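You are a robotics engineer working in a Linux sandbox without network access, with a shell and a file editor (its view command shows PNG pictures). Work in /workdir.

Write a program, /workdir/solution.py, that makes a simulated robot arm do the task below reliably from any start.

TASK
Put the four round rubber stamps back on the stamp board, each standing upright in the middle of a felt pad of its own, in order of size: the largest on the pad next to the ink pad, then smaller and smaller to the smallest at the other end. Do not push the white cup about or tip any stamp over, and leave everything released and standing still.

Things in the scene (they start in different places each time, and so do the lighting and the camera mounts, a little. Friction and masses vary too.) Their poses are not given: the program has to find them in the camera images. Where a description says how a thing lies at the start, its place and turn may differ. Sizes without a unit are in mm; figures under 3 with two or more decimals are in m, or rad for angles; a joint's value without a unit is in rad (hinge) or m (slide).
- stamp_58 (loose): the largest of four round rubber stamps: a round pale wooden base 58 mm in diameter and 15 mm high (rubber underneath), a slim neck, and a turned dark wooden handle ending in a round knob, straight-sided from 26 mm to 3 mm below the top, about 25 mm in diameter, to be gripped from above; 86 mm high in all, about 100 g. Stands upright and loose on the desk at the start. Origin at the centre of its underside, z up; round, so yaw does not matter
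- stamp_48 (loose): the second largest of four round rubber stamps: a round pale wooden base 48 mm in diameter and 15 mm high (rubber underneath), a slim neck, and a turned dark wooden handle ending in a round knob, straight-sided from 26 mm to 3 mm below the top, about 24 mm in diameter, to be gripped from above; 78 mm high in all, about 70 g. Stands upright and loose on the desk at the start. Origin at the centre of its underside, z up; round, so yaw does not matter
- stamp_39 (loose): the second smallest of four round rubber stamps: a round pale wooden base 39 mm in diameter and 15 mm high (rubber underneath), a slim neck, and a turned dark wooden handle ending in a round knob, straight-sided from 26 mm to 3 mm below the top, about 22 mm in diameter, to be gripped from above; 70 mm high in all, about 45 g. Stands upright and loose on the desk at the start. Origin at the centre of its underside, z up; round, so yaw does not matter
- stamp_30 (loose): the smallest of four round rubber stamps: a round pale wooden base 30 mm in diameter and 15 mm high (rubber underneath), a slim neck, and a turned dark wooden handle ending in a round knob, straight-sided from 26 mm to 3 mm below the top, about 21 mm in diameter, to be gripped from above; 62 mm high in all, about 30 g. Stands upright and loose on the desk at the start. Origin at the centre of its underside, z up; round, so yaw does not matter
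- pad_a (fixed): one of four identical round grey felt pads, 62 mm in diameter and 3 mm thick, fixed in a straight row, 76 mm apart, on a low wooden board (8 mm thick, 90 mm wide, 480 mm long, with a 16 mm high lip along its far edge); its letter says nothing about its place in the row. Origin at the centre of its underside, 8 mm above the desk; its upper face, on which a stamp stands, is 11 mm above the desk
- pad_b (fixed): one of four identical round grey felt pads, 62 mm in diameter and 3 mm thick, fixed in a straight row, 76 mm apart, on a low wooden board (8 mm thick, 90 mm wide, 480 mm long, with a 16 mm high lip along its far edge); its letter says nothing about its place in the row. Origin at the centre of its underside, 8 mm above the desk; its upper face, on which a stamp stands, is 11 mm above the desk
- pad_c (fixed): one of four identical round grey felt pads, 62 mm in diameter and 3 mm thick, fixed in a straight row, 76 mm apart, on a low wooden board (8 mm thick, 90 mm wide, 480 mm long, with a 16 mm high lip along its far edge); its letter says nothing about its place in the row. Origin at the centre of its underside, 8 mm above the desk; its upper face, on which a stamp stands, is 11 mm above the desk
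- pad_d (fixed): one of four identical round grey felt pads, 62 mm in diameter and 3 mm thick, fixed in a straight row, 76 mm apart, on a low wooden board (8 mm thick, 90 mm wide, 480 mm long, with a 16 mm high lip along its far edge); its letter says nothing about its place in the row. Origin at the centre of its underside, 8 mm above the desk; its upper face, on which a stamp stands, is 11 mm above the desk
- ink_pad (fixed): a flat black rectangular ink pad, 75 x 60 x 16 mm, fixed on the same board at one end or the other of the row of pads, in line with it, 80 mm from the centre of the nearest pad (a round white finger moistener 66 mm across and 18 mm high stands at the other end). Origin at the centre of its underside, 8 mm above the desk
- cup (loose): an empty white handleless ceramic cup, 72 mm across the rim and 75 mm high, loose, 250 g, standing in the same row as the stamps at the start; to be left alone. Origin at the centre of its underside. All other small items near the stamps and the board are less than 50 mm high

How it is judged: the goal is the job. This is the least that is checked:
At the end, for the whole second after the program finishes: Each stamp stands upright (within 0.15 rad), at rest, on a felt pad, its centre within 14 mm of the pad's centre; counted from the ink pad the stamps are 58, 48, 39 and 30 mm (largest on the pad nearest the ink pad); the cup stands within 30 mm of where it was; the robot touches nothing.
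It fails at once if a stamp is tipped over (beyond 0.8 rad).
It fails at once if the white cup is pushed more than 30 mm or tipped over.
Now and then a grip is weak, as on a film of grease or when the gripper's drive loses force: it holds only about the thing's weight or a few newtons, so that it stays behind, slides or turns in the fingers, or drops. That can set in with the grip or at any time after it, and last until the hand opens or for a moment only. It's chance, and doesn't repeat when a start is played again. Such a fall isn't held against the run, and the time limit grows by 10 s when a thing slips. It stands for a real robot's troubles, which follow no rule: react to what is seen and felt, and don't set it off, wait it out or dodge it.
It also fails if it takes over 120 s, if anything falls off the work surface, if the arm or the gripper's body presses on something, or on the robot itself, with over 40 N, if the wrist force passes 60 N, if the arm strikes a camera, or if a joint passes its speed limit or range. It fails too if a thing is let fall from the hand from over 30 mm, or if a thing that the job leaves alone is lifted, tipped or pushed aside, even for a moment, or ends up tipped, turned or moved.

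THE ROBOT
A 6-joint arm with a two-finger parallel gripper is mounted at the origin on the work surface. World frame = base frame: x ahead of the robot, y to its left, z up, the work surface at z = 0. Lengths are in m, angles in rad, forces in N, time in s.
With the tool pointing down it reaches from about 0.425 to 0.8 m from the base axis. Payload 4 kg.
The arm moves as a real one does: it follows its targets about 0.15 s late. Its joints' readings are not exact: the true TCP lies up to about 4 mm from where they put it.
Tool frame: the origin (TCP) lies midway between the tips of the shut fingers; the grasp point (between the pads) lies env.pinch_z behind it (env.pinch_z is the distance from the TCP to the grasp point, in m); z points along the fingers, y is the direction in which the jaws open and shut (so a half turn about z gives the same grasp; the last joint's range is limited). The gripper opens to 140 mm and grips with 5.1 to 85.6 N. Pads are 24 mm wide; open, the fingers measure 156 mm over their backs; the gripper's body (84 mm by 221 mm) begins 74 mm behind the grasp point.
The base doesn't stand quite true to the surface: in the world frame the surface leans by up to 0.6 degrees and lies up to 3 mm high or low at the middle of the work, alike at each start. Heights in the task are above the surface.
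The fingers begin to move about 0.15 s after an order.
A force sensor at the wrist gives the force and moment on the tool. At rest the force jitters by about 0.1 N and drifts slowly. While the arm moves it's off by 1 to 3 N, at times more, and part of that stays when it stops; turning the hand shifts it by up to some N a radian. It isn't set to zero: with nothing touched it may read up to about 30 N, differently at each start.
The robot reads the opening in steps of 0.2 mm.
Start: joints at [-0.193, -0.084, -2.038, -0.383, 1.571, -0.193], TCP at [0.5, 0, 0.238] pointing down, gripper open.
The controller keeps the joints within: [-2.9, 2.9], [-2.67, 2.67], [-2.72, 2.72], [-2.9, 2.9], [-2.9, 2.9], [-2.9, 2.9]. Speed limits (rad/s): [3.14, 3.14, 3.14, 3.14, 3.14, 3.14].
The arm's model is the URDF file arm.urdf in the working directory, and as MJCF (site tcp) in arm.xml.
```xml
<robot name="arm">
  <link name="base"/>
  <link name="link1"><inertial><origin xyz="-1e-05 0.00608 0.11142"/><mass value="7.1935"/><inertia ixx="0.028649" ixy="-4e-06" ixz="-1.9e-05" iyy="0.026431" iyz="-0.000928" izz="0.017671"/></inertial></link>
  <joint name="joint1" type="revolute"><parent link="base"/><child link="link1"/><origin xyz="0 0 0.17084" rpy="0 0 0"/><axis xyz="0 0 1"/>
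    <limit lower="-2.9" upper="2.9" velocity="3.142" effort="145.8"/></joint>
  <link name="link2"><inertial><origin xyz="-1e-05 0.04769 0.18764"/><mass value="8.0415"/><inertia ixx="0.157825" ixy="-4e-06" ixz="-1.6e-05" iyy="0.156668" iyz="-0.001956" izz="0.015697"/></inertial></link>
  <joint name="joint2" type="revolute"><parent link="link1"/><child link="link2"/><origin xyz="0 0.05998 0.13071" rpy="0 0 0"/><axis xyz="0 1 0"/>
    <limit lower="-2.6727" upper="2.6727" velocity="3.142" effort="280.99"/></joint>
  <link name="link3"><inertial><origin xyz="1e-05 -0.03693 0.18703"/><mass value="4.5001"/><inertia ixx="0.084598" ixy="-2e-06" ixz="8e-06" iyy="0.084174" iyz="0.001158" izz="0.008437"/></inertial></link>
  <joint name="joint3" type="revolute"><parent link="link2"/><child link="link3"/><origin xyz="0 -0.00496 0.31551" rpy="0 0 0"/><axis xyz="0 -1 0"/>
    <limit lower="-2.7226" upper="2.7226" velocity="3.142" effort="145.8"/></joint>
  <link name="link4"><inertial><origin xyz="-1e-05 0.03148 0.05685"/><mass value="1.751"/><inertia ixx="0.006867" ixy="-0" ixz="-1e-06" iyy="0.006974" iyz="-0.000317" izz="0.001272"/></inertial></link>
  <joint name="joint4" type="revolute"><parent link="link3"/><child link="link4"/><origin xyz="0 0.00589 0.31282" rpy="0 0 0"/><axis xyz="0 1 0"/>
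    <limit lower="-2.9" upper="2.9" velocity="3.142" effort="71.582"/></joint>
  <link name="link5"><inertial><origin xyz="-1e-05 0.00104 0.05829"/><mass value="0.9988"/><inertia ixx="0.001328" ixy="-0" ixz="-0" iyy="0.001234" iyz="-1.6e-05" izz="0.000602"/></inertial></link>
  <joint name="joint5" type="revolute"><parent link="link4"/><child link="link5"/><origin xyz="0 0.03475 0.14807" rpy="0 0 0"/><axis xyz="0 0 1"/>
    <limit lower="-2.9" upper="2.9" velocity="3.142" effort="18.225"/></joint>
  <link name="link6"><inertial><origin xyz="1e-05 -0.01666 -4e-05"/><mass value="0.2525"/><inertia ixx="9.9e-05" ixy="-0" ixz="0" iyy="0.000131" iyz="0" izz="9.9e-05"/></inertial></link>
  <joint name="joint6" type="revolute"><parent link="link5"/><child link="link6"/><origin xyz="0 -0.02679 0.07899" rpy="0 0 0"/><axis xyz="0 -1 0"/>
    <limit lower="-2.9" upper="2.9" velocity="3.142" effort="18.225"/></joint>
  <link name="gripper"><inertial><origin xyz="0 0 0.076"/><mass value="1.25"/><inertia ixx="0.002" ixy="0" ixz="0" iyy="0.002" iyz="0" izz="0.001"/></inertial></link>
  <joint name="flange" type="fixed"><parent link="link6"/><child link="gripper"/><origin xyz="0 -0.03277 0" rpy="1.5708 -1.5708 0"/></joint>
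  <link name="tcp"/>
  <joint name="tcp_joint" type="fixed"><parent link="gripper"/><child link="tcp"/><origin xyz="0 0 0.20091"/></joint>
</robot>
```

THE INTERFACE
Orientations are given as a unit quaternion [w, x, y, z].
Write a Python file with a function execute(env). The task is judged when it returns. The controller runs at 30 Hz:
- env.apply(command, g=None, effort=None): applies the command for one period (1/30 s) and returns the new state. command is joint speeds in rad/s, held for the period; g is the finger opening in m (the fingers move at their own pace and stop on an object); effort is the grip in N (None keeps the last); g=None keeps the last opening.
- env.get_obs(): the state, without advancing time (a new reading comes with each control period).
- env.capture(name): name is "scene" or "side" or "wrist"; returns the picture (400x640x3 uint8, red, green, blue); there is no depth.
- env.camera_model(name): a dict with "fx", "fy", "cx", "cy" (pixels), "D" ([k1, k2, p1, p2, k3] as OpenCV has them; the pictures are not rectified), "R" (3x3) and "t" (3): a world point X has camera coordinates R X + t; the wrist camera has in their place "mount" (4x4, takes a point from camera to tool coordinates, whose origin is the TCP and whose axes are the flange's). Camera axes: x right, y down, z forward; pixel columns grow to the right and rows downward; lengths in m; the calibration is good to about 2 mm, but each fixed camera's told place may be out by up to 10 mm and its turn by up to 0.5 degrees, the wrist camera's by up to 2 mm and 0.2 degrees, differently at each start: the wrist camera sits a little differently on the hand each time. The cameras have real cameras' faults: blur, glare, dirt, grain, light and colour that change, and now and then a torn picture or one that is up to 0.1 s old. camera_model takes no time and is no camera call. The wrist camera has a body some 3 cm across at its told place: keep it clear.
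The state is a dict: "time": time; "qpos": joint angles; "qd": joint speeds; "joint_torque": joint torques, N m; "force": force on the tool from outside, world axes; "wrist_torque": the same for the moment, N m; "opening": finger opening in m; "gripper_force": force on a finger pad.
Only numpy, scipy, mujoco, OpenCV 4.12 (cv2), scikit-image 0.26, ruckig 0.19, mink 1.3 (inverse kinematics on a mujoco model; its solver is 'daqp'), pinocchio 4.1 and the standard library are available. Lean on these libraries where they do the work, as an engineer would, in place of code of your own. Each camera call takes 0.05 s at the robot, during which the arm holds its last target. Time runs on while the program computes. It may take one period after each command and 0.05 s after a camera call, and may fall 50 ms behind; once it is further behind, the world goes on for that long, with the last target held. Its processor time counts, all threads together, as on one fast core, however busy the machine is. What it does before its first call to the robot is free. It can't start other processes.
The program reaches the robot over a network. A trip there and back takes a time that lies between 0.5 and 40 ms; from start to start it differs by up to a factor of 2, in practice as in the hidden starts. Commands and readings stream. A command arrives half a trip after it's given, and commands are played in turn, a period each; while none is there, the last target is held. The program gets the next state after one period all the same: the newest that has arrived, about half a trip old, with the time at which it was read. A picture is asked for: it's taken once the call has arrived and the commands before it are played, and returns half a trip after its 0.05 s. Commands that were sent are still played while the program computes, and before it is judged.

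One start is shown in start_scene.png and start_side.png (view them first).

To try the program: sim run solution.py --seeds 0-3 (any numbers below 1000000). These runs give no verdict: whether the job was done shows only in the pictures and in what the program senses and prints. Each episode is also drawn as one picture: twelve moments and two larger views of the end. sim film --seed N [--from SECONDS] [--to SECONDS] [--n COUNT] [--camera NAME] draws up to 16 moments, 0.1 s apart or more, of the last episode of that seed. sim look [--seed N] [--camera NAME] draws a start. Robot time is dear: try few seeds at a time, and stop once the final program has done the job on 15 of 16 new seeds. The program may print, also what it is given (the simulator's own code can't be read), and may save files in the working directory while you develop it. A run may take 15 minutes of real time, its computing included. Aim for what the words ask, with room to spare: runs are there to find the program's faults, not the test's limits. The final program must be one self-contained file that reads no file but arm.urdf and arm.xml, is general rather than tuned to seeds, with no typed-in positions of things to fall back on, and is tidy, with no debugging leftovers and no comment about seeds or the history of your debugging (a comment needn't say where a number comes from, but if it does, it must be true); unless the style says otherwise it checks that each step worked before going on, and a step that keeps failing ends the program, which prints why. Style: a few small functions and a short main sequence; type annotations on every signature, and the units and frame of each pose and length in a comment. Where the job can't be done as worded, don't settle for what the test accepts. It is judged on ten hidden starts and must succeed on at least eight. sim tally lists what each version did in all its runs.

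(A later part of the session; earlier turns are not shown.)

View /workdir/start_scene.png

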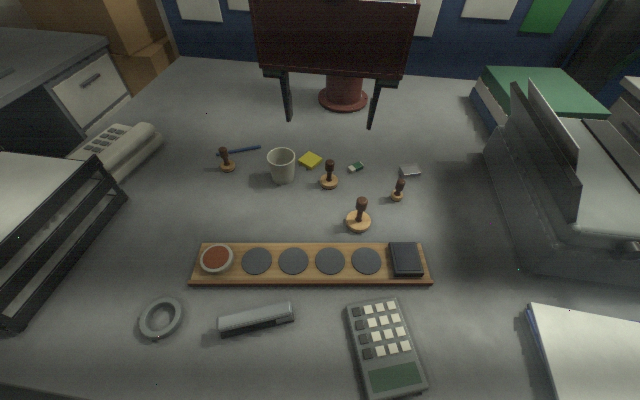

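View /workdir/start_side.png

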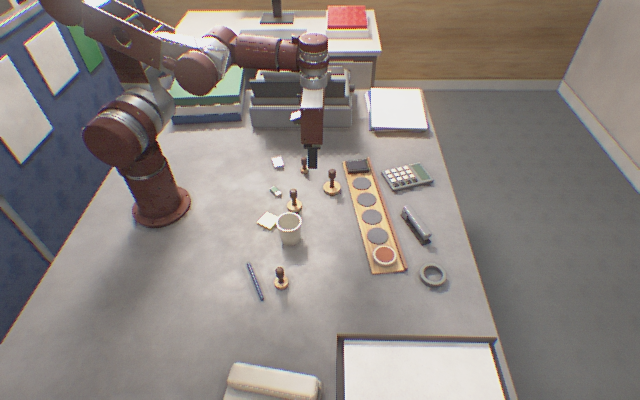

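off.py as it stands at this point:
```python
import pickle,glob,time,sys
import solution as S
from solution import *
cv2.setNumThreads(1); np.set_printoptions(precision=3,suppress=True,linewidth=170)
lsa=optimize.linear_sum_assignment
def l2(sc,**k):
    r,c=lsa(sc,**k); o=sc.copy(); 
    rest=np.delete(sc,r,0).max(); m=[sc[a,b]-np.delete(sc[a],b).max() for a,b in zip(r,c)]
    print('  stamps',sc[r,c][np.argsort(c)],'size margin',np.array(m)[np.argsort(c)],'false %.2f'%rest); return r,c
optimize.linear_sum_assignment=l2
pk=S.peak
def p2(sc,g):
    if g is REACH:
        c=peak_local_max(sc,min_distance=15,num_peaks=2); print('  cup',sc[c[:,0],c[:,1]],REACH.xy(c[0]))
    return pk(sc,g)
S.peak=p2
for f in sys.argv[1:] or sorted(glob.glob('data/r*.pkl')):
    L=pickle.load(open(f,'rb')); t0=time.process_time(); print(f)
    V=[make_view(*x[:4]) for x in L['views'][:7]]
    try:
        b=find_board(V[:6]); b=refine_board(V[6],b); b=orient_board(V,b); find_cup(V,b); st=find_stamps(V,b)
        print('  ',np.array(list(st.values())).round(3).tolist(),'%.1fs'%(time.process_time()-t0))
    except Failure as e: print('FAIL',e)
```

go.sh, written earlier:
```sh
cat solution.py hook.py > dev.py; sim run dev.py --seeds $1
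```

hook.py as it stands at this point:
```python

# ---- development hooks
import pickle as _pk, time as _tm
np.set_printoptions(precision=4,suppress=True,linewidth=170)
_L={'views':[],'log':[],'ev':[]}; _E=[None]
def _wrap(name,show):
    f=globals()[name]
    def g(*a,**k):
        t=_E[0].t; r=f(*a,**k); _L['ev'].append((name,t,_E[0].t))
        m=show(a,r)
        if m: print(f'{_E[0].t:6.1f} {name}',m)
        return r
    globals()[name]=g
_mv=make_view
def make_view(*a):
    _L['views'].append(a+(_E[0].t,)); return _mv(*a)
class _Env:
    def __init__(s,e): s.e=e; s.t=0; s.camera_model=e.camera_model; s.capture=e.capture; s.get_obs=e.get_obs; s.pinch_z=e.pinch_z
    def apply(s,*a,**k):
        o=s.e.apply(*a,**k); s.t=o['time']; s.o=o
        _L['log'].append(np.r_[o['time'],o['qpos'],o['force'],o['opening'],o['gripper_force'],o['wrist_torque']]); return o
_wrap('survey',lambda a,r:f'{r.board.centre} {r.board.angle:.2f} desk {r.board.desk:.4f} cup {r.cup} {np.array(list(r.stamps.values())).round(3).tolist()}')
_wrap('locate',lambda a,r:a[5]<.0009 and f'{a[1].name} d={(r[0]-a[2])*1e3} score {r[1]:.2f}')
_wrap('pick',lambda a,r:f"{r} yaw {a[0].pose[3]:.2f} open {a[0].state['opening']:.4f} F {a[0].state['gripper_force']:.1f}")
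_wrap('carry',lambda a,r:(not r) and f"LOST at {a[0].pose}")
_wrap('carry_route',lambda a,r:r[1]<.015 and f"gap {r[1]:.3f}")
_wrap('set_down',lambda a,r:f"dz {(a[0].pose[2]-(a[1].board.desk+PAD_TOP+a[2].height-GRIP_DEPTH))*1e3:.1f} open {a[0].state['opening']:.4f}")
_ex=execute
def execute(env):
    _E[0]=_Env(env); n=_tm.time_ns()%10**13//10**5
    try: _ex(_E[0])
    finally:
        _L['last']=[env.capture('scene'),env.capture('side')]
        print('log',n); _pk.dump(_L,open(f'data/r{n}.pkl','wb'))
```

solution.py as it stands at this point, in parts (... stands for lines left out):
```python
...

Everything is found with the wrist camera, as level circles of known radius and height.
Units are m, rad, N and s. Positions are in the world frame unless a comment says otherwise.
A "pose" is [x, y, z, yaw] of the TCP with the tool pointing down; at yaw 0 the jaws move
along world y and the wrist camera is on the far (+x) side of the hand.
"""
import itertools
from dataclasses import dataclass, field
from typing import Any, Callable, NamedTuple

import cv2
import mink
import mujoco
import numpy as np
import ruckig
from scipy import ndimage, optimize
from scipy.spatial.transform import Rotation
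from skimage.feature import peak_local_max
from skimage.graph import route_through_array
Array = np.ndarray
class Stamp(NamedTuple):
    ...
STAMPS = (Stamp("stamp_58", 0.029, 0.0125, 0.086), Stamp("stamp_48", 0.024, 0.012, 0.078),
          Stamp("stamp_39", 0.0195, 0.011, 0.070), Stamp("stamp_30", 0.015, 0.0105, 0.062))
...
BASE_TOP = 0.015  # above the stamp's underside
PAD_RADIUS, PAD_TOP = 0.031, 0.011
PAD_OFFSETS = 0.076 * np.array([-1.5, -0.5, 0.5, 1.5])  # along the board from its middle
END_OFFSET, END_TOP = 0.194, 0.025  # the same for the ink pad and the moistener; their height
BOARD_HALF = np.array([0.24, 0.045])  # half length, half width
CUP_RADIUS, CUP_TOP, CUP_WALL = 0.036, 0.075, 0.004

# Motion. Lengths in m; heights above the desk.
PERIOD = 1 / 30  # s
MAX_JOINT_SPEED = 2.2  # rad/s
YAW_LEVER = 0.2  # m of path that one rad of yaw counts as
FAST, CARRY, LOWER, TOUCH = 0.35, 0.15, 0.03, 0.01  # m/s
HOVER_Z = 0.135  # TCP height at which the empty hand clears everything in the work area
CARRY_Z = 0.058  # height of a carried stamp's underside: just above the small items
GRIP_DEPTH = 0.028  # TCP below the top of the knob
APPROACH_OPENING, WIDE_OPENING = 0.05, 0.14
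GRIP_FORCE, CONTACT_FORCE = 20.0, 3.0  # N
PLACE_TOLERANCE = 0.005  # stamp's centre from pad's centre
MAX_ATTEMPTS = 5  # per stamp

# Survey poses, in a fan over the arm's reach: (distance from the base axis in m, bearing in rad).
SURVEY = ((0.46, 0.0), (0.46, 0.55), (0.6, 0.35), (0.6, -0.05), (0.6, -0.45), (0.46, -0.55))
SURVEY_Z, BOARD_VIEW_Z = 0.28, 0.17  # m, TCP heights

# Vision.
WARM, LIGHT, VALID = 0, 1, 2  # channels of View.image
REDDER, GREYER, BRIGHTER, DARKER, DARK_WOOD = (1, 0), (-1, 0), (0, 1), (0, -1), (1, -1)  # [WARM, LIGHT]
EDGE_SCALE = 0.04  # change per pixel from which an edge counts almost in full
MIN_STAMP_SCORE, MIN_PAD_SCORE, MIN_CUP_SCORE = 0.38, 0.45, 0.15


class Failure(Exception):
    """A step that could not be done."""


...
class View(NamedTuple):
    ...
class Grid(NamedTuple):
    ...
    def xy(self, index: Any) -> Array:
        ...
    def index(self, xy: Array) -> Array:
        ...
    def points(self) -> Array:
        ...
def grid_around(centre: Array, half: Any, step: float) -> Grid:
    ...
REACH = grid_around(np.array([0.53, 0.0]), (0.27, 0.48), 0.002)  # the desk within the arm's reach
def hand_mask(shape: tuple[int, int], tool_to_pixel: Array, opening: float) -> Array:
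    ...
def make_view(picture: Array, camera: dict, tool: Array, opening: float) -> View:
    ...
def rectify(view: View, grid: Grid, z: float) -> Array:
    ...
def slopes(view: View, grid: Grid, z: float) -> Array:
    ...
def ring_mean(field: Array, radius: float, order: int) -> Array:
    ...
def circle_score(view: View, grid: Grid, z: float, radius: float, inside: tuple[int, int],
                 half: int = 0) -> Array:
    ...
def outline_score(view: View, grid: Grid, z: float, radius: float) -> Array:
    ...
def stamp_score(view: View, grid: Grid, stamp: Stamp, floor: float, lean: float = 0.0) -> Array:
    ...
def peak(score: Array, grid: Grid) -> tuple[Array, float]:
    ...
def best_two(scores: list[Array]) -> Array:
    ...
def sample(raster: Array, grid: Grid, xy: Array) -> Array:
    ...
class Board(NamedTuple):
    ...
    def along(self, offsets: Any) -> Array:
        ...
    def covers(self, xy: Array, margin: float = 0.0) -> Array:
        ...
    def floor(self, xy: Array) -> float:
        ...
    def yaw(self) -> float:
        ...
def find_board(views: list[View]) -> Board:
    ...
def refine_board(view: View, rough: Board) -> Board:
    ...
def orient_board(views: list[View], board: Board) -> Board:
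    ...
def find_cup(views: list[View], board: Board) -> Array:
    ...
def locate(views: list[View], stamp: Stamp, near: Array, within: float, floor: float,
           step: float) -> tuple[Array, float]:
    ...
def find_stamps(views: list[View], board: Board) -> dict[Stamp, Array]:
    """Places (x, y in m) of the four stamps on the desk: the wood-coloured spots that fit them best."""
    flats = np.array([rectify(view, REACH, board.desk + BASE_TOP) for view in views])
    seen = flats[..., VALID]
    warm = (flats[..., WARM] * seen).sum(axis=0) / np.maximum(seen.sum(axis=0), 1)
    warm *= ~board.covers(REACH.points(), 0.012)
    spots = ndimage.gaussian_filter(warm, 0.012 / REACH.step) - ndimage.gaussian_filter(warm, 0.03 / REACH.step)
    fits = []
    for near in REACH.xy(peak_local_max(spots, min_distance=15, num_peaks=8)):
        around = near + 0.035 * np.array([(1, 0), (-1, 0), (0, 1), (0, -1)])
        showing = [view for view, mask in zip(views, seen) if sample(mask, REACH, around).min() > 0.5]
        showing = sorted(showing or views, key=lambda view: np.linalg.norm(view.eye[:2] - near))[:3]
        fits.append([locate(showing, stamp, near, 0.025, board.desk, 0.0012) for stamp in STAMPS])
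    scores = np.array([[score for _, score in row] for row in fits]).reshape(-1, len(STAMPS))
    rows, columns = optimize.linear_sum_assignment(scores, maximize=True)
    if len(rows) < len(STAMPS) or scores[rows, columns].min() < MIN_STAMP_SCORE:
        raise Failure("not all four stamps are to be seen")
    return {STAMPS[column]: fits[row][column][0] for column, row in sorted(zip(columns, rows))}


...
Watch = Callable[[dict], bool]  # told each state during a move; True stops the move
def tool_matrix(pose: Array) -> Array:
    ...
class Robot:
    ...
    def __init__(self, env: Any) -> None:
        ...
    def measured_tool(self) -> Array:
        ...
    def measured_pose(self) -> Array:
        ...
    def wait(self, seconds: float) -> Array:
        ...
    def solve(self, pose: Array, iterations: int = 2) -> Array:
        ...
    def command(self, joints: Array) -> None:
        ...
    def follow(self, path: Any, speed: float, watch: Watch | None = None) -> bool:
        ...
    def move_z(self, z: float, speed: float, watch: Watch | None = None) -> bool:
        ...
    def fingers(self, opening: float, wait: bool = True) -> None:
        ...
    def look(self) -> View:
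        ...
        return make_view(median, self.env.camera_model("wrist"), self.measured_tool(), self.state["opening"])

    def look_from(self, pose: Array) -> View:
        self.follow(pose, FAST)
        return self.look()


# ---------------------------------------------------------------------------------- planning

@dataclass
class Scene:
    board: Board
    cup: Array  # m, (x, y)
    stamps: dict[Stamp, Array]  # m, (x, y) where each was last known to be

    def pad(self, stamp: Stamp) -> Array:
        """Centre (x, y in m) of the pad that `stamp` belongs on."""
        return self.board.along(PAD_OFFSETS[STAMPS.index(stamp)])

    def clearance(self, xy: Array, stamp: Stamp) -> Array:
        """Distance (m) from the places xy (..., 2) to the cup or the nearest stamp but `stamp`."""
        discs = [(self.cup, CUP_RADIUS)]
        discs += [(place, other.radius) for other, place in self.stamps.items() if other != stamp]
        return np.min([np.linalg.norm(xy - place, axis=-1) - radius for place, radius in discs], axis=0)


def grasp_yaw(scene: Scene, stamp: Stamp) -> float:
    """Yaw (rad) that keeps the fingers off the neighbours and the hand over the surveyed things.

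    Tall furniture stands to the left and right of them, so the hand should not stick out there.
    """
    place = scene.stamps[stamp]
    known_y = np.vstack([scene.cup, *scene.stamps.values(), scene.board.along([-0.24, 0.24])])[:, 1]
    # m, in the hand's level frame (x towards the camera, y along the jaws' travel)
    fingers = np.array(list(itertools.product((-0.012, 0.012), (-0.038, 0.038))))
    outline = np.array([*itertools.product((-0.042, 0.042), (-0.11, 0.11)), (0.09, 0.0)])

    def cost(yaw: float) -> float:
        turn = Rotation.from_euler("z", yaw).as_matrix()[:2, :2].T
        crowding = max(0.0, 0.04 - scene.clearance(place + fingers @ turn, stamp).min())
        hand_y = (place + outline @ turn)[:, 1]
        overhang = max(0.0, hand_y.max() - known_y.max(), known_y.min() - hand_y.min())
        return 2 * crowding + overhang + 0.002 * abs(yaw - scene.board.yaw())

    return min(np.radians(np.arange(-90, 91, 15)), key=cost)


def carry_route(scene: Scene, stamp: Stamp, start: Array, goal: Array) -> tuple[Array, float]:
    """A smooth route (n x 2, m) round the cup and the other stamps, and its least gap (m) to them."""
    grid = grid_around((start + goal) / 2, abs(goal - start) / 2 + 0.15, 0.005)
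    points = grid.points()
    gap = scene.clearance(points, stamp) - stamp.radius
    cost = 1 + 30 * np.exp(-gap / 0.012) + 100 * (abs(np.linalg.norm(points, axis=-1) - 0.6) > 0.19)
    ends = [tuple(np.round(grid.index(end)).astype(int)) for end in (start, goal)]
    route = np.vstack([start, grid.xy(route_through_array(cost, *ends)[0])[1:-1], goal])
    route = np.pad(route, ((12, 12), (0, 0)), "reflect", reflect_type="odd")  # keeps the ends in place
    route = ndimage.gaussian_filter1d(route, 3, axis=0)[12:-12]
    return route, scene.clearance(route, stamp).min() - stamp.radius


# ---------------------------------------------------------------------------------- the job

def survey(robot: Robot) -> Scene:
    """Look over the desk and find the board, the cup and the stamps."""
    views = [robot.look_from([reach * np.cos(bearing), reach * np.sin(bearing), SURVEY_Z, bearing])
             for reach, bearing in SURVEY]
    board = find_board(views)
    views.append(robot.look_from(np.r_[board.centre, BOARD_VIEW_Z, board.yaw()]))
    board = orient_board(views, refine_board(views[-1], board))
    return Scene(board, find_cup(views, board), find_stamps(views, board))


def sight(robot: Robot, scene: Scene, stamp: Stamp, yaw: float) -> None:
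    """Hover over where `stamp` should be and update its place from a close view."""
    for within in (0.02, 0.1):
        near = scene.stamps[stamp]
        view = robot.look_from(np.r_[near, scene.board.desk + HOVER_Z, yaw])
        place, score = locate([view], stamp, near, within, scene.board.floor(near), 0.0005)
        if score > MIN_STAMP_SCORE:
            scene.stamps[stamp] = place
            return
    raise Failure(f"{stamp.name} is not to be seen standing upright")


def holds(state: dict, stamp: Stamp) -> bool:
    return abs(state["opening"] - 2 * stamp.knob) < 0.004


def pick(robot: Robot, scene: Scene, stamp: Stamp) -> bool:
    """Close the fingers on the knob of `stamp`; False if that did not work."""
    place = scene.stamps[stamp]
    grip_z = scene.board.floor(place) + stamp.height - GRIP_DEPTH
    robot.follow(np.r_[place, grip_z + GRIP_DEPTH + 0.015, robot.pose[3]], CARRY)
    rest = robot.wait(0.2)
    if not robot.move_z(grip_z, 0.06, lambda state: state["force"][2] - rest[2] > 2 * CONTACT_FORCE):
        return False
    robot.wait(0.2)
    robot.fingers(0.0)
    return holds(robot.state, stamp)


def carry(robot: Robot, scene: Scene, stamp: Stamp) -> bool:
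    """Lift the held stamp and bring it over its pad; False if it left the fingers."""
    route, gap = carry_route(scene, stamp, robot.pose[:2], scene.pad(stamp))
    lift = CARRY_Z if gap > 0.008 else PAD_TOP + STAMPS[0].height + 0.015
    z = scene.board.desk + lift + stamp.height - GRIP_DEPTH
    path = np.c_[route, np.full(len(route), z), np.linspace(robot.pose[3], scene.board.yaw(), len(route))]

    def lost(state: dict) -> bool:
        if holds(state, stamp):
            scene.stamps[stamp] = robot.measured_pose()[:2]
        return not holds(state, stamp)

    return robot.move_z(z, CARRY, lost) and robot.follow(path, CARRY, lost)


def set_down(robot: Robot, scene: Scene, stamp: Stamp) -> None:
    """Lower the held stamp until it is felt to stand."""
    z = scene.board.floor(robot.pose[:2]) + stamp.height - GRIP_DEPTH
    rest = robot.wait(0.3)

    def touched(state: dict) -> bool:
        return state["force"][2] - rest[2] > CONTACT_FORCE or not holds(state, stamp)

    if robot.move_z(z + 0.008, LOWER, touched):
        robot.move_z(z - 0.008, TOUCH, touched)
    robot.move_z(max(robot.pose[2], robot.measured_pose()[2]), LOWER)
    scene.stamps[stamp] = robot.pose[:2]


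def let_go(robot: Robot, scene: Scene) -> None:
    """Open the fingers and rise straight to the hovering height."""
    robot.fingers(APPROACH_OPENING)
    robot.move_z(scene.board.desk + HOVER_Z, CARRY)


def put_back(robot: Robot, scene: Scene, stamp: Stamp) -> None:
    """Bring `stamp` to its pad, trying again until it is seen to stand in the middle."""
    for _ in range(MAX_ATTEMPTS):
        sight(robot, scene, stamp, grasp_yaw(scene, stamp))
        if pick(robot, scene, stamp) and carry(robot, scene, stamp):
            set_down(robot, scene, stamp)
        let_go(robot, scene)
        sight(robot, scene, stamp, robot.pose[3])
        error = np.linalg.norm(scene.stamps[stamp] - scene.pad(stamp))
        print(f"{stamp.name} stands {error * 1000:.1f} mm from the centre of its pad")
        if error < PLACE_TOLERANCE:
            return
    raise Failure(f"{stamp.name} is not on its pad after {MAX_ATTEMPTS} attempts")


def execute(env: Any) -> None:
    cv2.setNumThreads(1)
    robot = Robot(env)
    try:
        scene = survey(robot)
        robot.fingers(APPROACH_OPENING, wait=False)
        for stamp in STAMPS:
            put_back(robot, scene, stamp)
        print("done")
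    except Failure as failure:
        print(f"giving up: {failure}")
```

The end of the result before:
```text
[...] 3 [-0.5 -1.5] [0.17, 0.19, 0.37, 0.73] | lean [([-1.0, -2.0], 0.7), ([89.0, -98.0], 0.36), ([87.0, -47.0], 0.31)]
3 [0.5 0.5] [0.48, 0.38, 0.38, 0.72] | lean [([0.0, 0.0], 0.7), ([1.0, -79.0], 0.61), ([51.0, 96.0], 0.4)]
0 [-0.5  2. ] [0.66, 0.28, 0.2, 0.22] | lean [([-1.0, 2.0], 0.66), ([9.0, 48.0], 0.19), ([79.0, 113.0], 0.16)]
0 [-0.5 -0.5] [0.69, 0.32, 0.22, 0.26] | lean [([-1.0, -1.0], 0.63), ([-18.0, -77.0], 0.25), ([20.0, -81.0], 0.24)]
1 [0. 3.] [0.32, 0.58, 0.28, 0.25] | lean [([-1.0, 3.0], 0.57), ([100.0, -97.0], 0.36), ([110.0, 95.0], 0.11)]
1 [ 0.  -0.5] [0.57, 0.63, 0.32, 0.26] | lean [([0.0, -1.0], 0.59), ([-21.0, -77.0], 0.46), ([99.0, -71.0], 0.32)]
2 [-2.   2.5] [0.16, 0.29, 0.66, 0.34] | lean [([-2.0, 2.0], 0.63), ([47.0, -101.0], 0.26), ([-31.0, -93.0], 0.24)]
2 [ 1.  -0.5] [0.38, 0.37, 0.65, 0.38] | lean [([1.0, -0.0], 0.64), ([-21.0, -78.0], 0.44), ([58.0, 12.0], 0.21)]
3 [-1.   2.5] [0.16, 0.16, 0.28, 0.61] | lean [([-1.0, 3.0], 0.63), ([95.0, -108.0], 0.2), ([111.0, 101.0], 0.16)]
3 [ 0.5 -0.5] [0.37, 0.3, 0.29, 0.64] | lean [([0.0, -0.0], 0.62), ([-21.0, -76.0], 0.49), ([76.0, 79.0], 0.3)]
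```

```bash
cd /workdir; python - <<'E'
s=open('solution.py').read()
s=s.replace("np.linalg.norm(view.eye[:2] - near))[:3]","np.linalg.norm(view.eye[:2] - near))[:4]")
i=s.index("# ---------------------------------------------------------------------------------- planning")
s=s[:i]+'''# ---------------------------------------------------------------------------------- planning

@dataclass
class Scene:
    board: Board
    cup: Array  # m, (x, y)
    stamps: dict[Stamp, Array]  # m, (x, y) where each was last known to be

    def pad(self, stamp: Stamp) -> Array:
        """Centre (x, y in m) of the pad that `stamp` belongs on."""
        return self.board.along(PAD_OFFSETS[STAMPS.index(stamp)])

    def error(self, stamp: Stamp) -> float:
        """Distance (m) of `stamp` from the centre of its pad."""
        return float(np.linalg.norm(self.stamps[stamp] - self.pad(stamp)))

    def clearance(self, xy: Array, stamp: Stamp) -> Array:
        """Distance (m) from the places xy (..., 2) to the cup or the nearest knob but that of `stamp`."""
        discs = [(self.cup, CUP_RADIUS)]
        discs += [(place, other.knob) for other, place in self.stamps.items() if other != stamp]
        return np.min([np.linalg.norm(xy - place, axis=-1) - radius for place, radius in discs], axis=0)

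    def overhang(self, xy: Array) -> Array:
        """How far (m) the places xy (..., 2) lie left or right of all known things, where furniture may be."""
        known = np.vstack([self.cup, *self.stamps.values(), self.board.along([-BOARD_HALF[0], BOARD_HALF[0]])])
        return abs(xy[..., 1] - np.clip(xy[..., 1], known[:, 1].min(), known[:, 1].max()))


def grasp_yaw(scene: Scene, stamp: Stamp) -> float:
    """Yaw (rad) that keeps the fingers off the neighbours and the hand away from the furniture."""
    place = scene.stamps[stamp]
    # m, in the hand's level frame (x towards the camera, y along the jaws' travel)
    fingers = np.array(list(itertools.product((-0.012, 0.012), (-0.038, 0.038))))
    body_and_camera = np.array([*itertools.product((-0.042, 0.042), (-0.11, 0.11)), (0.09, 0.0)])

    def cost(yaw: float) -> float:
        turn = Rotation.from_euler("z", yaw).as_matrix()[:2, :2].T
        crowding = max(0.0, 0.025 - scene.clearance(place + fingers @ turn, stamp).min())
        overhang = scene.overhang(place + body_and_camera @ turn).max()
        return 4 * crowding + overhang + 0.002 * abs(yaw - scene.board.yaw())

    return min(np.radians(np.arange(-90, 91, 15)), key=cost)


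def carry_route(scene: Scene, stamp: Stamp, start: Array) -> tuple[Array, float]:
    """A smooth route (n x 2, m) to the stamp's pad, and its least gap (m) to the cup and other stamps.

    It keeps to the open desk on the robot's side of the board, where a stamp that falls stays upright.
    """
    goal, board = scene.pad(stamp), scene.board
    grid = grid_around((start + goal) / 2, abs(goal - start) / 2 + 0.15, 0.005)
    points = grid.points()
    beyond_board = (points - board.centre) @ [np.cos(board.yaw()), np.sin(board.yaw())] > 0.01
    off_limits = (np.linalg.norm(points, axis=-1) < MIN_REACH) | (scene.overhang(points) > 0.01)
    cost = (1 + 40 * np.exp((stamp.radius - scene.clearance(points, stamp)) / 0.012)
            + 3 * board.covers(points, stamp.radius) + 8 * beyond_board + 100 * off_limits)
    ends = [tuple(np.round(grid.index(end)).astype(int)) for end in (start, goal)]
    route = np.vstack([start, grid.xy(route_through_array(cost, *ends)[0])[1:-1], goal])
    route = np.pad(route, ((12, 12), (0, 0)), "reflect", reflect_type="odd")  # keeps the ends in place
    route = ndimage.gaussian_filter1d(route, 3, axis=0)[12:-12]
    return route, scene.clearance(route, stamp).min() - stamp.radius


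# ---------------------------------------------------------------------------------- the job

def look_at_board(robot: Robot, board: Board) -> View:
    return robot.look_from(np.r_[board.centre, BOARD_VIEW_Z, board.yaw()])


def survey(robot: Robot) -> Scene:
    """Look over the desk and find the board, the cup and the stamps."""
    views = [robot.look_from([reach * np.cos(bearing), reach * np.sin(bearing), SURVEY_Z, bearing])
             for reach, bearing in SURVEY]
    board = find_board(views)
    views.append(look_at_board(robot, board))
    board = orient_board(views, refine_board(views[-1], board))
    return Scene(board, find_cup(views, board), find_stamps(views, board))


def sight(robot: Robot, scene: Scene, stamp: Stamp, yaw: float) -> None:
    """Hover over `stamp` and update its place; after a fall it may stand aside, or lean on an edge."""
    for within, lean in ((0.015, 0.0), (0.08, 0.02), (0.08, 0.02)):
        near = scene.stamps[stamp]
        view = robot.look_from(np.r_[near, scene.board.desk + HOVER_Z, yaw])
        grid = grid_around(near, within + 0.05, 0.001 if lean else 0.0005)
        points = grid.points()
        allowed = (np.linalg.norm(points - near, axis=-1) < within) & (scene.clearance(points, stamp) > 0.02)
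        place, score = peak(stamp_score(view, grid, stamp, scene.board.floor(near), lean) * allowed, grid)
        if score > MIN_CLOSE_SCORE:
            scene.stamps[stamp] = place
            if np.linalg.norm(place - near) < 0.013:
                return
    raise Failure(f"{stamp.name} is not to be seen standing upright")


def empty(state: dict) -> bool:
    """Whether the fingers have closed past the width of any knob."""
    return state["opening"] < 0.015


def weak(state: dict) -> bool:
    return state["gripper_force"] < GRIP_FORCE / 2


def pick(robot: Robot, scene: Scene, stamp: Stamp) -> bool:
    """Close the fingers on the knob of `stamp`; False if they met something else or grip weakly."""
    place = scene.stamps[stamp]
    top = scene.board.floor(place) + stamp.height
    robot.follow(np.r_[place, top + 0.015, robot.pose[3]], CARRY)
    rest = robot.wait(0.2)
    if not robot.move_z(top - GRIP_DEPTH, APPROACH, lambda state: state["force"][2] - rest[2] > FIRM_FORCE):
        return False
    robot.wait(0.1)
    robot.fingers(0.0)
    return abs(robot.state["opening"] - 2 * stamp.knob) < 0.005 and not weak(robot.state)


def carry(robot: Robot, scene: Scene, stamp: Stamp) -> None:
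    """Lift the held stamp and bring it over its pad; stops if it is lost, or weakly held when lifted."""
    route, gap = carry_route(scene, stamp, robot.pose[:2])
    z = scene.board.desk + (CARRY_Z if gap > 0.01 else HIGH_CARRY_Z) + stamp.height - GRIP_DEPTH
    turn = np.linspace(0, 1, len(route)) ** 2  # late, once the hand is clear of the furniture
    yaws = robot.pose[3] + turn * (scene.board.yaw() - robot.pose[3])

    def lost(state: dict) -> bool:
        scene.stamps[stamp] = robot.measured_pose()[:2]
        return empty(state)

    if robot.move_z(z, CARRY, lambda state: empty(state) or weak(state)):
        robot.follow(np.c_[route, np.full(len(route), z), yaws], CARRY, lost)


def set_down(robot: Robot, scene: Scene, stamp: Stamp) -> None:
    """Lower the held stamp until it is felt to stand, or must be standing; it may have slid down."""
    standing = scene.board.floor(robot.pose[:2]) + stamp.height - GRIP_DEPTH
    rest = robot.wait(0.3)

    def touched(state: dict) -> bool:
        return state["force"][2] - rest[2] > TOUCH_FORCE or empty(state)

    for z, speed in ((standing + 0.006, LOWER), (standing - 0.007, TOUCH)):
        while robot.pose[2] > z + 0.0005 and not empty(robot.state):
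            if not robot.move_z(z, speed, touched):
                force = robot.wait(0.2)
                if force[2] - rest[2] > FIRM_FORCE:  # more than the sensor's error, and lasting
                    robot.move_z(robot.measured_pose()[2], LOWER)
                    return
                rest = force


def transfer(robot: Robot, scene: Scene, stamp: Stamp) -> None:
    """One attempt to move `stamp` to its pad; ends with the hand empty at the hovering height."""
    if pick(robot, scene, stamp):
        carry(robot, scene, stamp)
        set_down(robot, scene, stamp)
        if empty(robot.state):
            print(f"{stamp.name} slipped out of the fingers")
    robot.fingers(APPROACH_OPENING)
    robot.move_z(scene.board.desk + HOVER_Z, CARRY)


def put_back(robot: Robot, scene: Scene, stamp: Stamp) -> None:
    """Bring `stamp` to its pad, trying again until it is seen to stand in the middle."""
    for _ in range(MAX_ATTEMPTS):
        sight(robot, scene, stamp, grasp_yaw(scene, stamp))
        if scene.error(stamp) > PLACE_TOLERANCE:
            transfer(robot, scene, stamp)
            sight(robot, scene, stamp, robot.pose[3])
        print(f"{stamp.name} stands {scene.error(stamp) * 1000:.1f} mm from the centre of its pad")
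        if scene.error(stamp) <= PLACE_TOLERANCE:
            return
    raise Failure(f"{stamp.name} is not on its pad after {MAX_ATTEMPTS} attempts")


def doubtful_stamps(robot: Robot, scene: Scene) -> list[Stamp]:
    """The stamps that one look at the whole board does not show upright in the middle of their pads."""
    view = look_at_board(robot, scene.board)
    floor = scene.board.desk + PAD_TOP
    return [stamp for stamp in STAMPS
            if locate([view], stamp, scene.pad(stamp), PLACE_TOLERANCE, floor, 0.001)[1] < MIN_CLOSE_SCORE]


def execute(env: Any) -> None:
    cv2.setNumThreads(1)
    robot = Robot(env)
    try:
        scene = survey(robot)
        robot.fingers(APPROACH_OPENING, wait=False)
        for stamp in STAMPS:
            put_back(robot, scene, stamp)
        for stamp in doubtful_stamps(robot, scene):
            put_back(robot, scene, stamp)
        print("all four stamps stand on their pads")
    except Failure as failure:
        print(f"giving up: {failure}")
'''
s=s.replace("FAST, CARRY, LOWER, TOUCH = 0.35, 0.15, 0.03, 0.01  # m/s","FAST, CARRY, APPROACH, LOWER, TOUCH = 0.35, 0.15, 0.06, 0.035, 0.01  # m/s\nMIN_REACH = 0.42  # of the TCP from the base axis")
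s=s.replace("GRIP_DEPTH = 0.028","HIGH_CARRY_Z = 0.11  # the same where there is no way round the cup and the other stamps\nGRIP_DEPTH = 0.028",1)
s=s.replace("APPROACH_OPENING, WIDE_OPENING = 0.05, 0.14","APPROACH_OPENING = 0.05")
s=s.replace("GRIP_FORCE, CONTACT_FORCE = 20.0, 3.0  # N","GRIP_FORCE = 20.0  # N\nTOUCH_FORCE, FIRM_FORCE = 3.0, 5.5  # N at the wrist: a possible contact, a sure one")
s=s.replace("MIN_STAMP_SCORE, MIN_PAD_SCORE, MIN_CUP_SCORE = 0.38, 0.45, 0.15","MIN_STAMP_SCORE, MIN_CLOSE_SCORE, MIN_PAD_SCORE, MIN_CUP_SCORE = 0.3, 0.42, 0.4, 0.13")
s=s.replace("dataclass, field","dataclass")
open('solution.py','w').write(s)

h=open('hook.py').read()
import re
h=h.replace("""_wrap('locate',lambda a,r:a[5]<.0009 and f'{a[1].name} d={(r[0]-a[2])*1e3} score {r[1]:.2f}')""",
"""_S=[]
_pe=peak
def peak(s,g):
    r=_pe(s,g); _S.append(round(r[1],2)); return r
def _sc(n): return _S[-n:]
_wrap('sight',lambda a,r:f'{a[2].name} score {_sc(1)} d {(a[1].stamps[a[2]]-a[0].pose[:2])*1e3}')
_wrap('doubtful_stamps',lambda a,r:f'{r} {_sc(4)}')""")
h=h.replace("""_wrap('carry',lambda a,r:(not r) and f"LOST at {a[0].pose}")""","""_wrap('carry',lambda a,r:np.linalg.norm(a[0].pose[:2]-a[1].pad(a[2]))>.001 and f"STOPPED at {a[0].pose}")""")
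h=h.replace("""{a[0].state['opening']:.4f}")\n_ex""","""{a[0].state['opening']:.4f} F {a[0].state['gripper_force']:.1f}")\n_ex""")
open('hook.py','w').write(h)
o=open('off.py').read()
open('off.py','w').write(o)
E
python off.py | grep -v '^   '; sh go.sh 4-9; sh go.sh 2
```

```text
data/r55597388.pkl
  cup [0.772 0.1  ] [0.468 0.27 ]
  stamps [0.753 0.814 0.737 0.689] size margin [0.413 0.307 0.246 0.199] false 0.30
data/r55597394.pkl
  cup [0.249 0.085] [ 0.484 -0.086]
  stamps [0.666 0.534 0.69  0.555] size margin [0.349 0.17  0.216 0.106] false 0.30
data/r59068934.pkl
  cup [0.744 0.118] [ 0.486 -0.158]
  stamps [0.705 0.448 0.697 0.588] size margin [0.323 0.181 0.248 0.201] false 0.20
data/r59069469.pkl
  cup [0.61  0.135] [0.456 0.002]
  stamps [0.795 0.688 0.676 0.69 ] size margin [0.367 0.23  0.148 0.236] false 0.41
data/r59069517.pkl
  cup [0.76  0.097] [0.468 0.27 ]
  stamps [0.746 0.802 0.744 0.702] size margin [0.418 0.278 0.28  0.197] false 0.29
data/r59071807.pkl
  cup [0.241 0.088] [ 0.484 -0.086]
  stamps [0.68  0.529 0.688 0.579] size margin [0.377 0.207 0.218 0.161] false 0.29
seed 4: ran (75.48 s, 3.22 s of it while the program computed)
  peaks (forces smoothed over 0.04 s; joint_speed as a share of its limit): {'wrist_N': 14.88, 'joint_speed': 0.56}
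  printed:
      13.6 survey [ 0.5719 -0.1001] 1.32 desk -0.0041 cup [ 0.404 -0.282] [[0.468, 0.317], [0.49, 0.176], [0.439, -0.126], [0.486, 0.088]]
      18.5 sight stamp_58 score [0.63] d [-1.5 -0.5]
      20.8 pick True yaw -1.57 open 0.0241 F 20.0
      29.5 set_down dz 1.1 open 0.0241 F 19.9
      31.7 sight stamp_58 score [0.67] d [ 0.5 -3.5]
    stamp_58 stands 0.8 mm from the centre of its pad
      34.3 sight stamp_48 score [0.61] d [-1.5 -0.5]
      36.8 pick True yaw -1.57 open 0.0230 F 20.0
      44.3 set_down dz 0.8 open 0.0230 F 19.9
      46.8 sight stamp_48 score [0.69] d [ 1.5 -3.5]
    stamp_48 stands 1.5 mm from the centre of its pad
      48.3 sight stamp_39 score [0.73] d [2.5 3. ]
      50.9 pick True yaw -0.26 open 0.0213 F 20.0
      56.2 set_down dz -0.1 open 0.0213 F 20.0
      58.8 sight stamp_39 score [0.74] d [ 4. -3.]
    stamp_39 stands 0.3 mm from the centre of its pad
      60.9 sight stamp_30 score [0.73] d [-1.5  0.5]
      63.6 pick True yaw -1.57 open 0.0204 F 20.0
      70.0 set_down dz 0.0 open 0.0204 F 20.0
      72.4 sight stamp_30 score [0.71] d [ 1.5 -1. ]
    stamp_30 stands 1.0 mm from the centre of its pad
      74.0 doubtful_stamps [] [0.58, 0.58, 0.71, 0.63]
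    all four stamps stand on their pads
    log 63838408
seed 5: ran (73.62 s, 3.32 s of it while the program computed)
  peaks (forces smoothed over 0.04 s; joint_speed as a share of its limit): {'wrist_N': 12.11, 'joint_speed': 0.52}
  printed:
      14.2 survey [0.6541 0.0447] 1.48 desk -0.0035 cup [ 0.462 -0.304] [[0.461, 0.268], [0.444, -0.153], [0.446, 0.002], [0.45, 0.133]]
      19.0 sight stamp_58 score [0.66] d [-3.5 -1.5]
      21.4 pick True yaw -1.57 open 0.0241 F 20.0
      29.3 set_down dz 0.6 open 0.0241 F 19.9
      31.7 sight stamp_58 score [0.68] d [3.5 1. ]
    stamp_58 stands 1.0 mm from the centre of its pad
      33.5 sight stamp_48 score [0.68] d [1. 2.]
      36.1 pick True yaw 0.00 open 0.0230 F 19.9
      42.4 set_down dz -0.4 open 0.0230 F 19.9
      44.9 sight stamp_48 score [0.71] d [ 6.5 -3.5]
    stamp_48 stands 1.9 mm from the centre of its pad
      46.7 sight stamp_39 score [0.7] d [0.5 2. ]
      49.3 pick True yaw 0.00 open 0.0213 F 20.0
      55.2 set_down dz -0.3 open 0.0213 F 19.9
      57.7 sight stamp_39 score [0.72] d [ 5.5 -1.5]
    stamp_39 stands 0.1 mm from the centre of its pad
      59.6 sight stamp_30 score [0.74] d [-0.5 -2.5]
      62.2 pick True yaw -0.00 open 0.0204 F 20.0
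      68.0 set_down dz -0.3 open 0.0204 F 19.9
      70.5 sight stamp_30 score [0.72] d [ 6. -1.]
    stamp_30 stands 0.3 mm from the centre of its pad
      72.1 doubtful_stamps [] [0.57, 0.67, 0.73, 0.75]
    all four stamps stand on their pads
    log 63838520
seed 6: ran (76.13 s, 2.95 s of it while the program computed)
  peaks (forces smoothed over 0.04 s; joint_speed as a share of its limit): {'wrist_N': 14.41, 'joint_speed': 0.53}
  printed:
      14.1 survey [ 0.6539 -0.0964] -1.33 desk -0.0017 cup [ 0.458 -0.29 ] [[0.466, 0.247], [0.489, 0.06], [0.38, 0.204], [0.466, -0.049]]
      18.8 sight stamp_58 score [0.67] d [-2.  1.]
      21.1 pick True yaw -1.57 open 0.0241 F 20.0
      28.7 set_down dz 0.5 open 0.0241 F 19.9
      31.0 sight stamp_58 score [0.48] d [ 1.  -1.5]
    stamp_58 stands 0.8 mm from the centre of its pad
      32.6 sight stamp_48 score [0.65] d [-1.5  1.5]
      35.2 pick True yaw 0.26 open 0.0232 F 19.9
      40.9 set_down dz 0.2 open 0.0232 F 19.9
      43.4 sight stamp_48 score [0.6] d [6. 3.]
    stamp_48 stands 0.5 mm from the centre of its pad
      46.1 sight stamp_39 score [0.62] d [-4.5 -1.5]
      48.7 pick True yaw -1.57 open 0.0213 F 20.0
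      57.2 set_down dz 0.0 open 0.0213 F 20.0
      59.8 sight stamp_39 score [0.61] d [4.5 1.5]
    stamp_39 stands 1.1 mm from the centre of its pad
      61.7 sight stamp_30 score [0.57] d [-0.5  1.5]
      64.3 pick True yaw 0.26 open 0.0204 F 20.0
      70.4 set_down dz -0.1 open 0.0204 F 19.9
      73.0 sight stamp_30 score [0.58] d [6.5 1. ]
    stamp_30 stands 0.9 mm from the centre of its pad
      74.6 doubtful_stamps [] [0.46, 0.48, 0.61, 0.54]
    all four stamps stand on their pads
    log 63838426
seed 7: ran (72.37 s, 2.76 s of it while the program computed)
  peaks (forces smoothed over 0.04 s; joint_speed as a share of its limit): {'wrist_N': 13.09, 'joint_speed': 0.56}
  printed:
      14.1 survey [0.6061 0.0813] 1.65 desk -0.0033 cup [0.436 0.316] [[0.437, -0.26], [0.56, -0.238], [0.454, -0.01], [0.425, 0.156]]
      18.5 sight stamp_58 score [0.73] d [ 0.5 -0.5]
      20.9 pick True yaw 1.57 open 0.0241 F 20.0
      28.2 set_down dz -7.0 open 0.0239 F 14.1
      30.5 sight stamp_58 score [0.64] d [ 4.5 -1. ]
    stamp_58 stands 1.6 mm from the centre of its pad
      32.8 sight stamp_48 score [0.7] d [1. 0.]
      35.2 pick True yaw 1.57 open 0.0232 F 20.0
      42.2 set_down dz 4.6 open 0.0232 F 20.0
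      44.5 sight stamp_48 score [0.69] d [ 3.  -0.5]
    stamp_48 stands 0.8 mm from the centre of its pad
      46.1 sight stamp_39 score [0.72] d [0.  0.5]
      48.7 pick True yaw 0.00 open 0.0213 F 20.0
      54.4 set_down dz -0.0 open 0.0213 F 20.0
      57.0 sight stamp_39 score [0.74] d [ 5.5 -1.5]
    stamp_39 stands 0.4 mm from the centre of its pad
      58.7 sight stamp_30 score [0.79] d [-1.5 -0.5]
      61.3 pick True yaw 0.00 open 0.0204 F 20.0
      66.8 set_down dz -0.1 open 0.0204 F 20.0
      69.4 sight stamp_30 score [0.78] d [5.  0.5]
    stamp_30 stands 0.5 mm from the centre of its pad
      70.9 doubtful_stamps [] [0.48, 0.64, 0.71, 0.64]
    all four stamps stand on their pads
    log 63838418
seed 8: stopped at 47.95 s: the arm or the gripper's body pressed on something with over 40 N (gripper body/arm wrist3 on form_printer_c2) (47.95 s, 2.08 s of it while the program computed)
  peaks (forces smoothed over 0.04 s; joint_speed as a share of its limit): {'wrist_N': 43.83, 'joint_speed': 0.56}
  printed:
      14.0 survey [0.6148 0.1121] 4.73 desk -0.0029 cup [0.442 0.042] [[0.487, -0.132], [0.553, -0.22], [0.502, 0.35], [0.446, 0.184]]
      17.7 sight stamp_58 score [0.8] d [1.  0.5]
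      20.1 pick True yaw 1.31 open 0.0241 F 20.0
      27.5 set_down dz 3.7 open 0.0241 F 20.0
      29.8 sight stamp_58 score [0.64] d [ 5.5 -1.5]
    stamp_58 stands 1.9 mm from the centre of its pad
      32.5 sight stamp_48 score [0.74] d [-0.5 -0.5]
      34.9 pick True yaw 1.57 open 0.0230 F 20.0
      42.7 set_down dz -0.0 open 0.0230 F 19.9
      45.1 sight stamp_48 score [0.75] d [4.5 0.5]
    stamp_48 stands 1.7 mm from the centre of its pad
      47.5 sight stamp_39 score [0.69] d [-0.5  0. ]
seed 9: ran (48.53 s, 3.02 s of it while the program computed)
  peaks (forces smoothed over 0.04 s; joint_speed as a share of its limit): {'wrist_N': 11.09, 'joint_speed': 0.53}
  printed:
      14.1 survey [ 0.656  -0.0394] 1.68 desk -0.0033 cup [0.47 0.12] [[0.45, -0.281], [0.443, -0.162], [0.453, 0.265], [0.443, -0.015]]
      18.5 sight stamp_58 score [0.6] d [1.5 2. ]
      20.9 pick True yaw 1.57 open 0.0241 F 19.9
      27.9 set_down dz -0.2 open 0.0241 F 19.9
      30.2 sight stamp_58 score [0.62] d [ 3. -1.]
    stamp_58 stands 0.8 mm from the centre of its pad
      32.0 sight stamp_48 score [0.73] d [0.5 2. ]
      34.5 pick True yaw 0.00 open 0.0230 F 19.9
      40.4 set_down dz -0.4 open 0.0230 F 19.9
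      42.7 sight stamp_48 score [0.69] d [ 4.5 -0.5]
    stamp_48 stands 0.3 mm from the centre of its pad
    giving up: stamp_39 is not to be seen standing upright
    log 65015667
seed 4 drawn, picture: /workdir/pics/film_18_4.png
seed 5 drawn, picture: /workdir/pics/film_18_5.png
seed 6 drawn, picture: /workdir/pics/film_18_6.png
seed 7 drawn, picture: /workdir/pics/film_18_7.png
seed 8 drawn, picture: /workdir/pics/film_18_8.png
seed 9 drawn, picture: /workdir/pics/film_18_9.png
6 run
seed 2: ran (34.28 s, 3.57 s of it while the program computed)
  peaks (forces smoothed over 0.04 s; joint_speed as a share of its limit): {'wrist_N': 12.67, 'joint_speed': 0.53}
  printed:
      13.9 survey [ 0.6507 -0.09  ] 4.80 desk -0.0030 cup [ 0.486 -0.158] [[0.462, 0.024], [0.378, 0.249], [0.582, -0.386], [0.434, 0.127]]
      18.5 sight stamp_58 score [0.62] d [-0.5  1. ]
      20.9 pick True yaw 0.00 open 0.0241 F 20.0
      26.3 set_down dz 0.0 open 0.0241 F 19.9
      28.6 sight stamp_58 score [0.51] d [7. 0.]
    stamp_58 stands 1.3 mm from the centre of its pad
    giving up: stamp_48 is not to be seen standing upright
    log 65828463
seed 2 drawn, picture: /workdir/pics/film_19_2.png
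1 run
```

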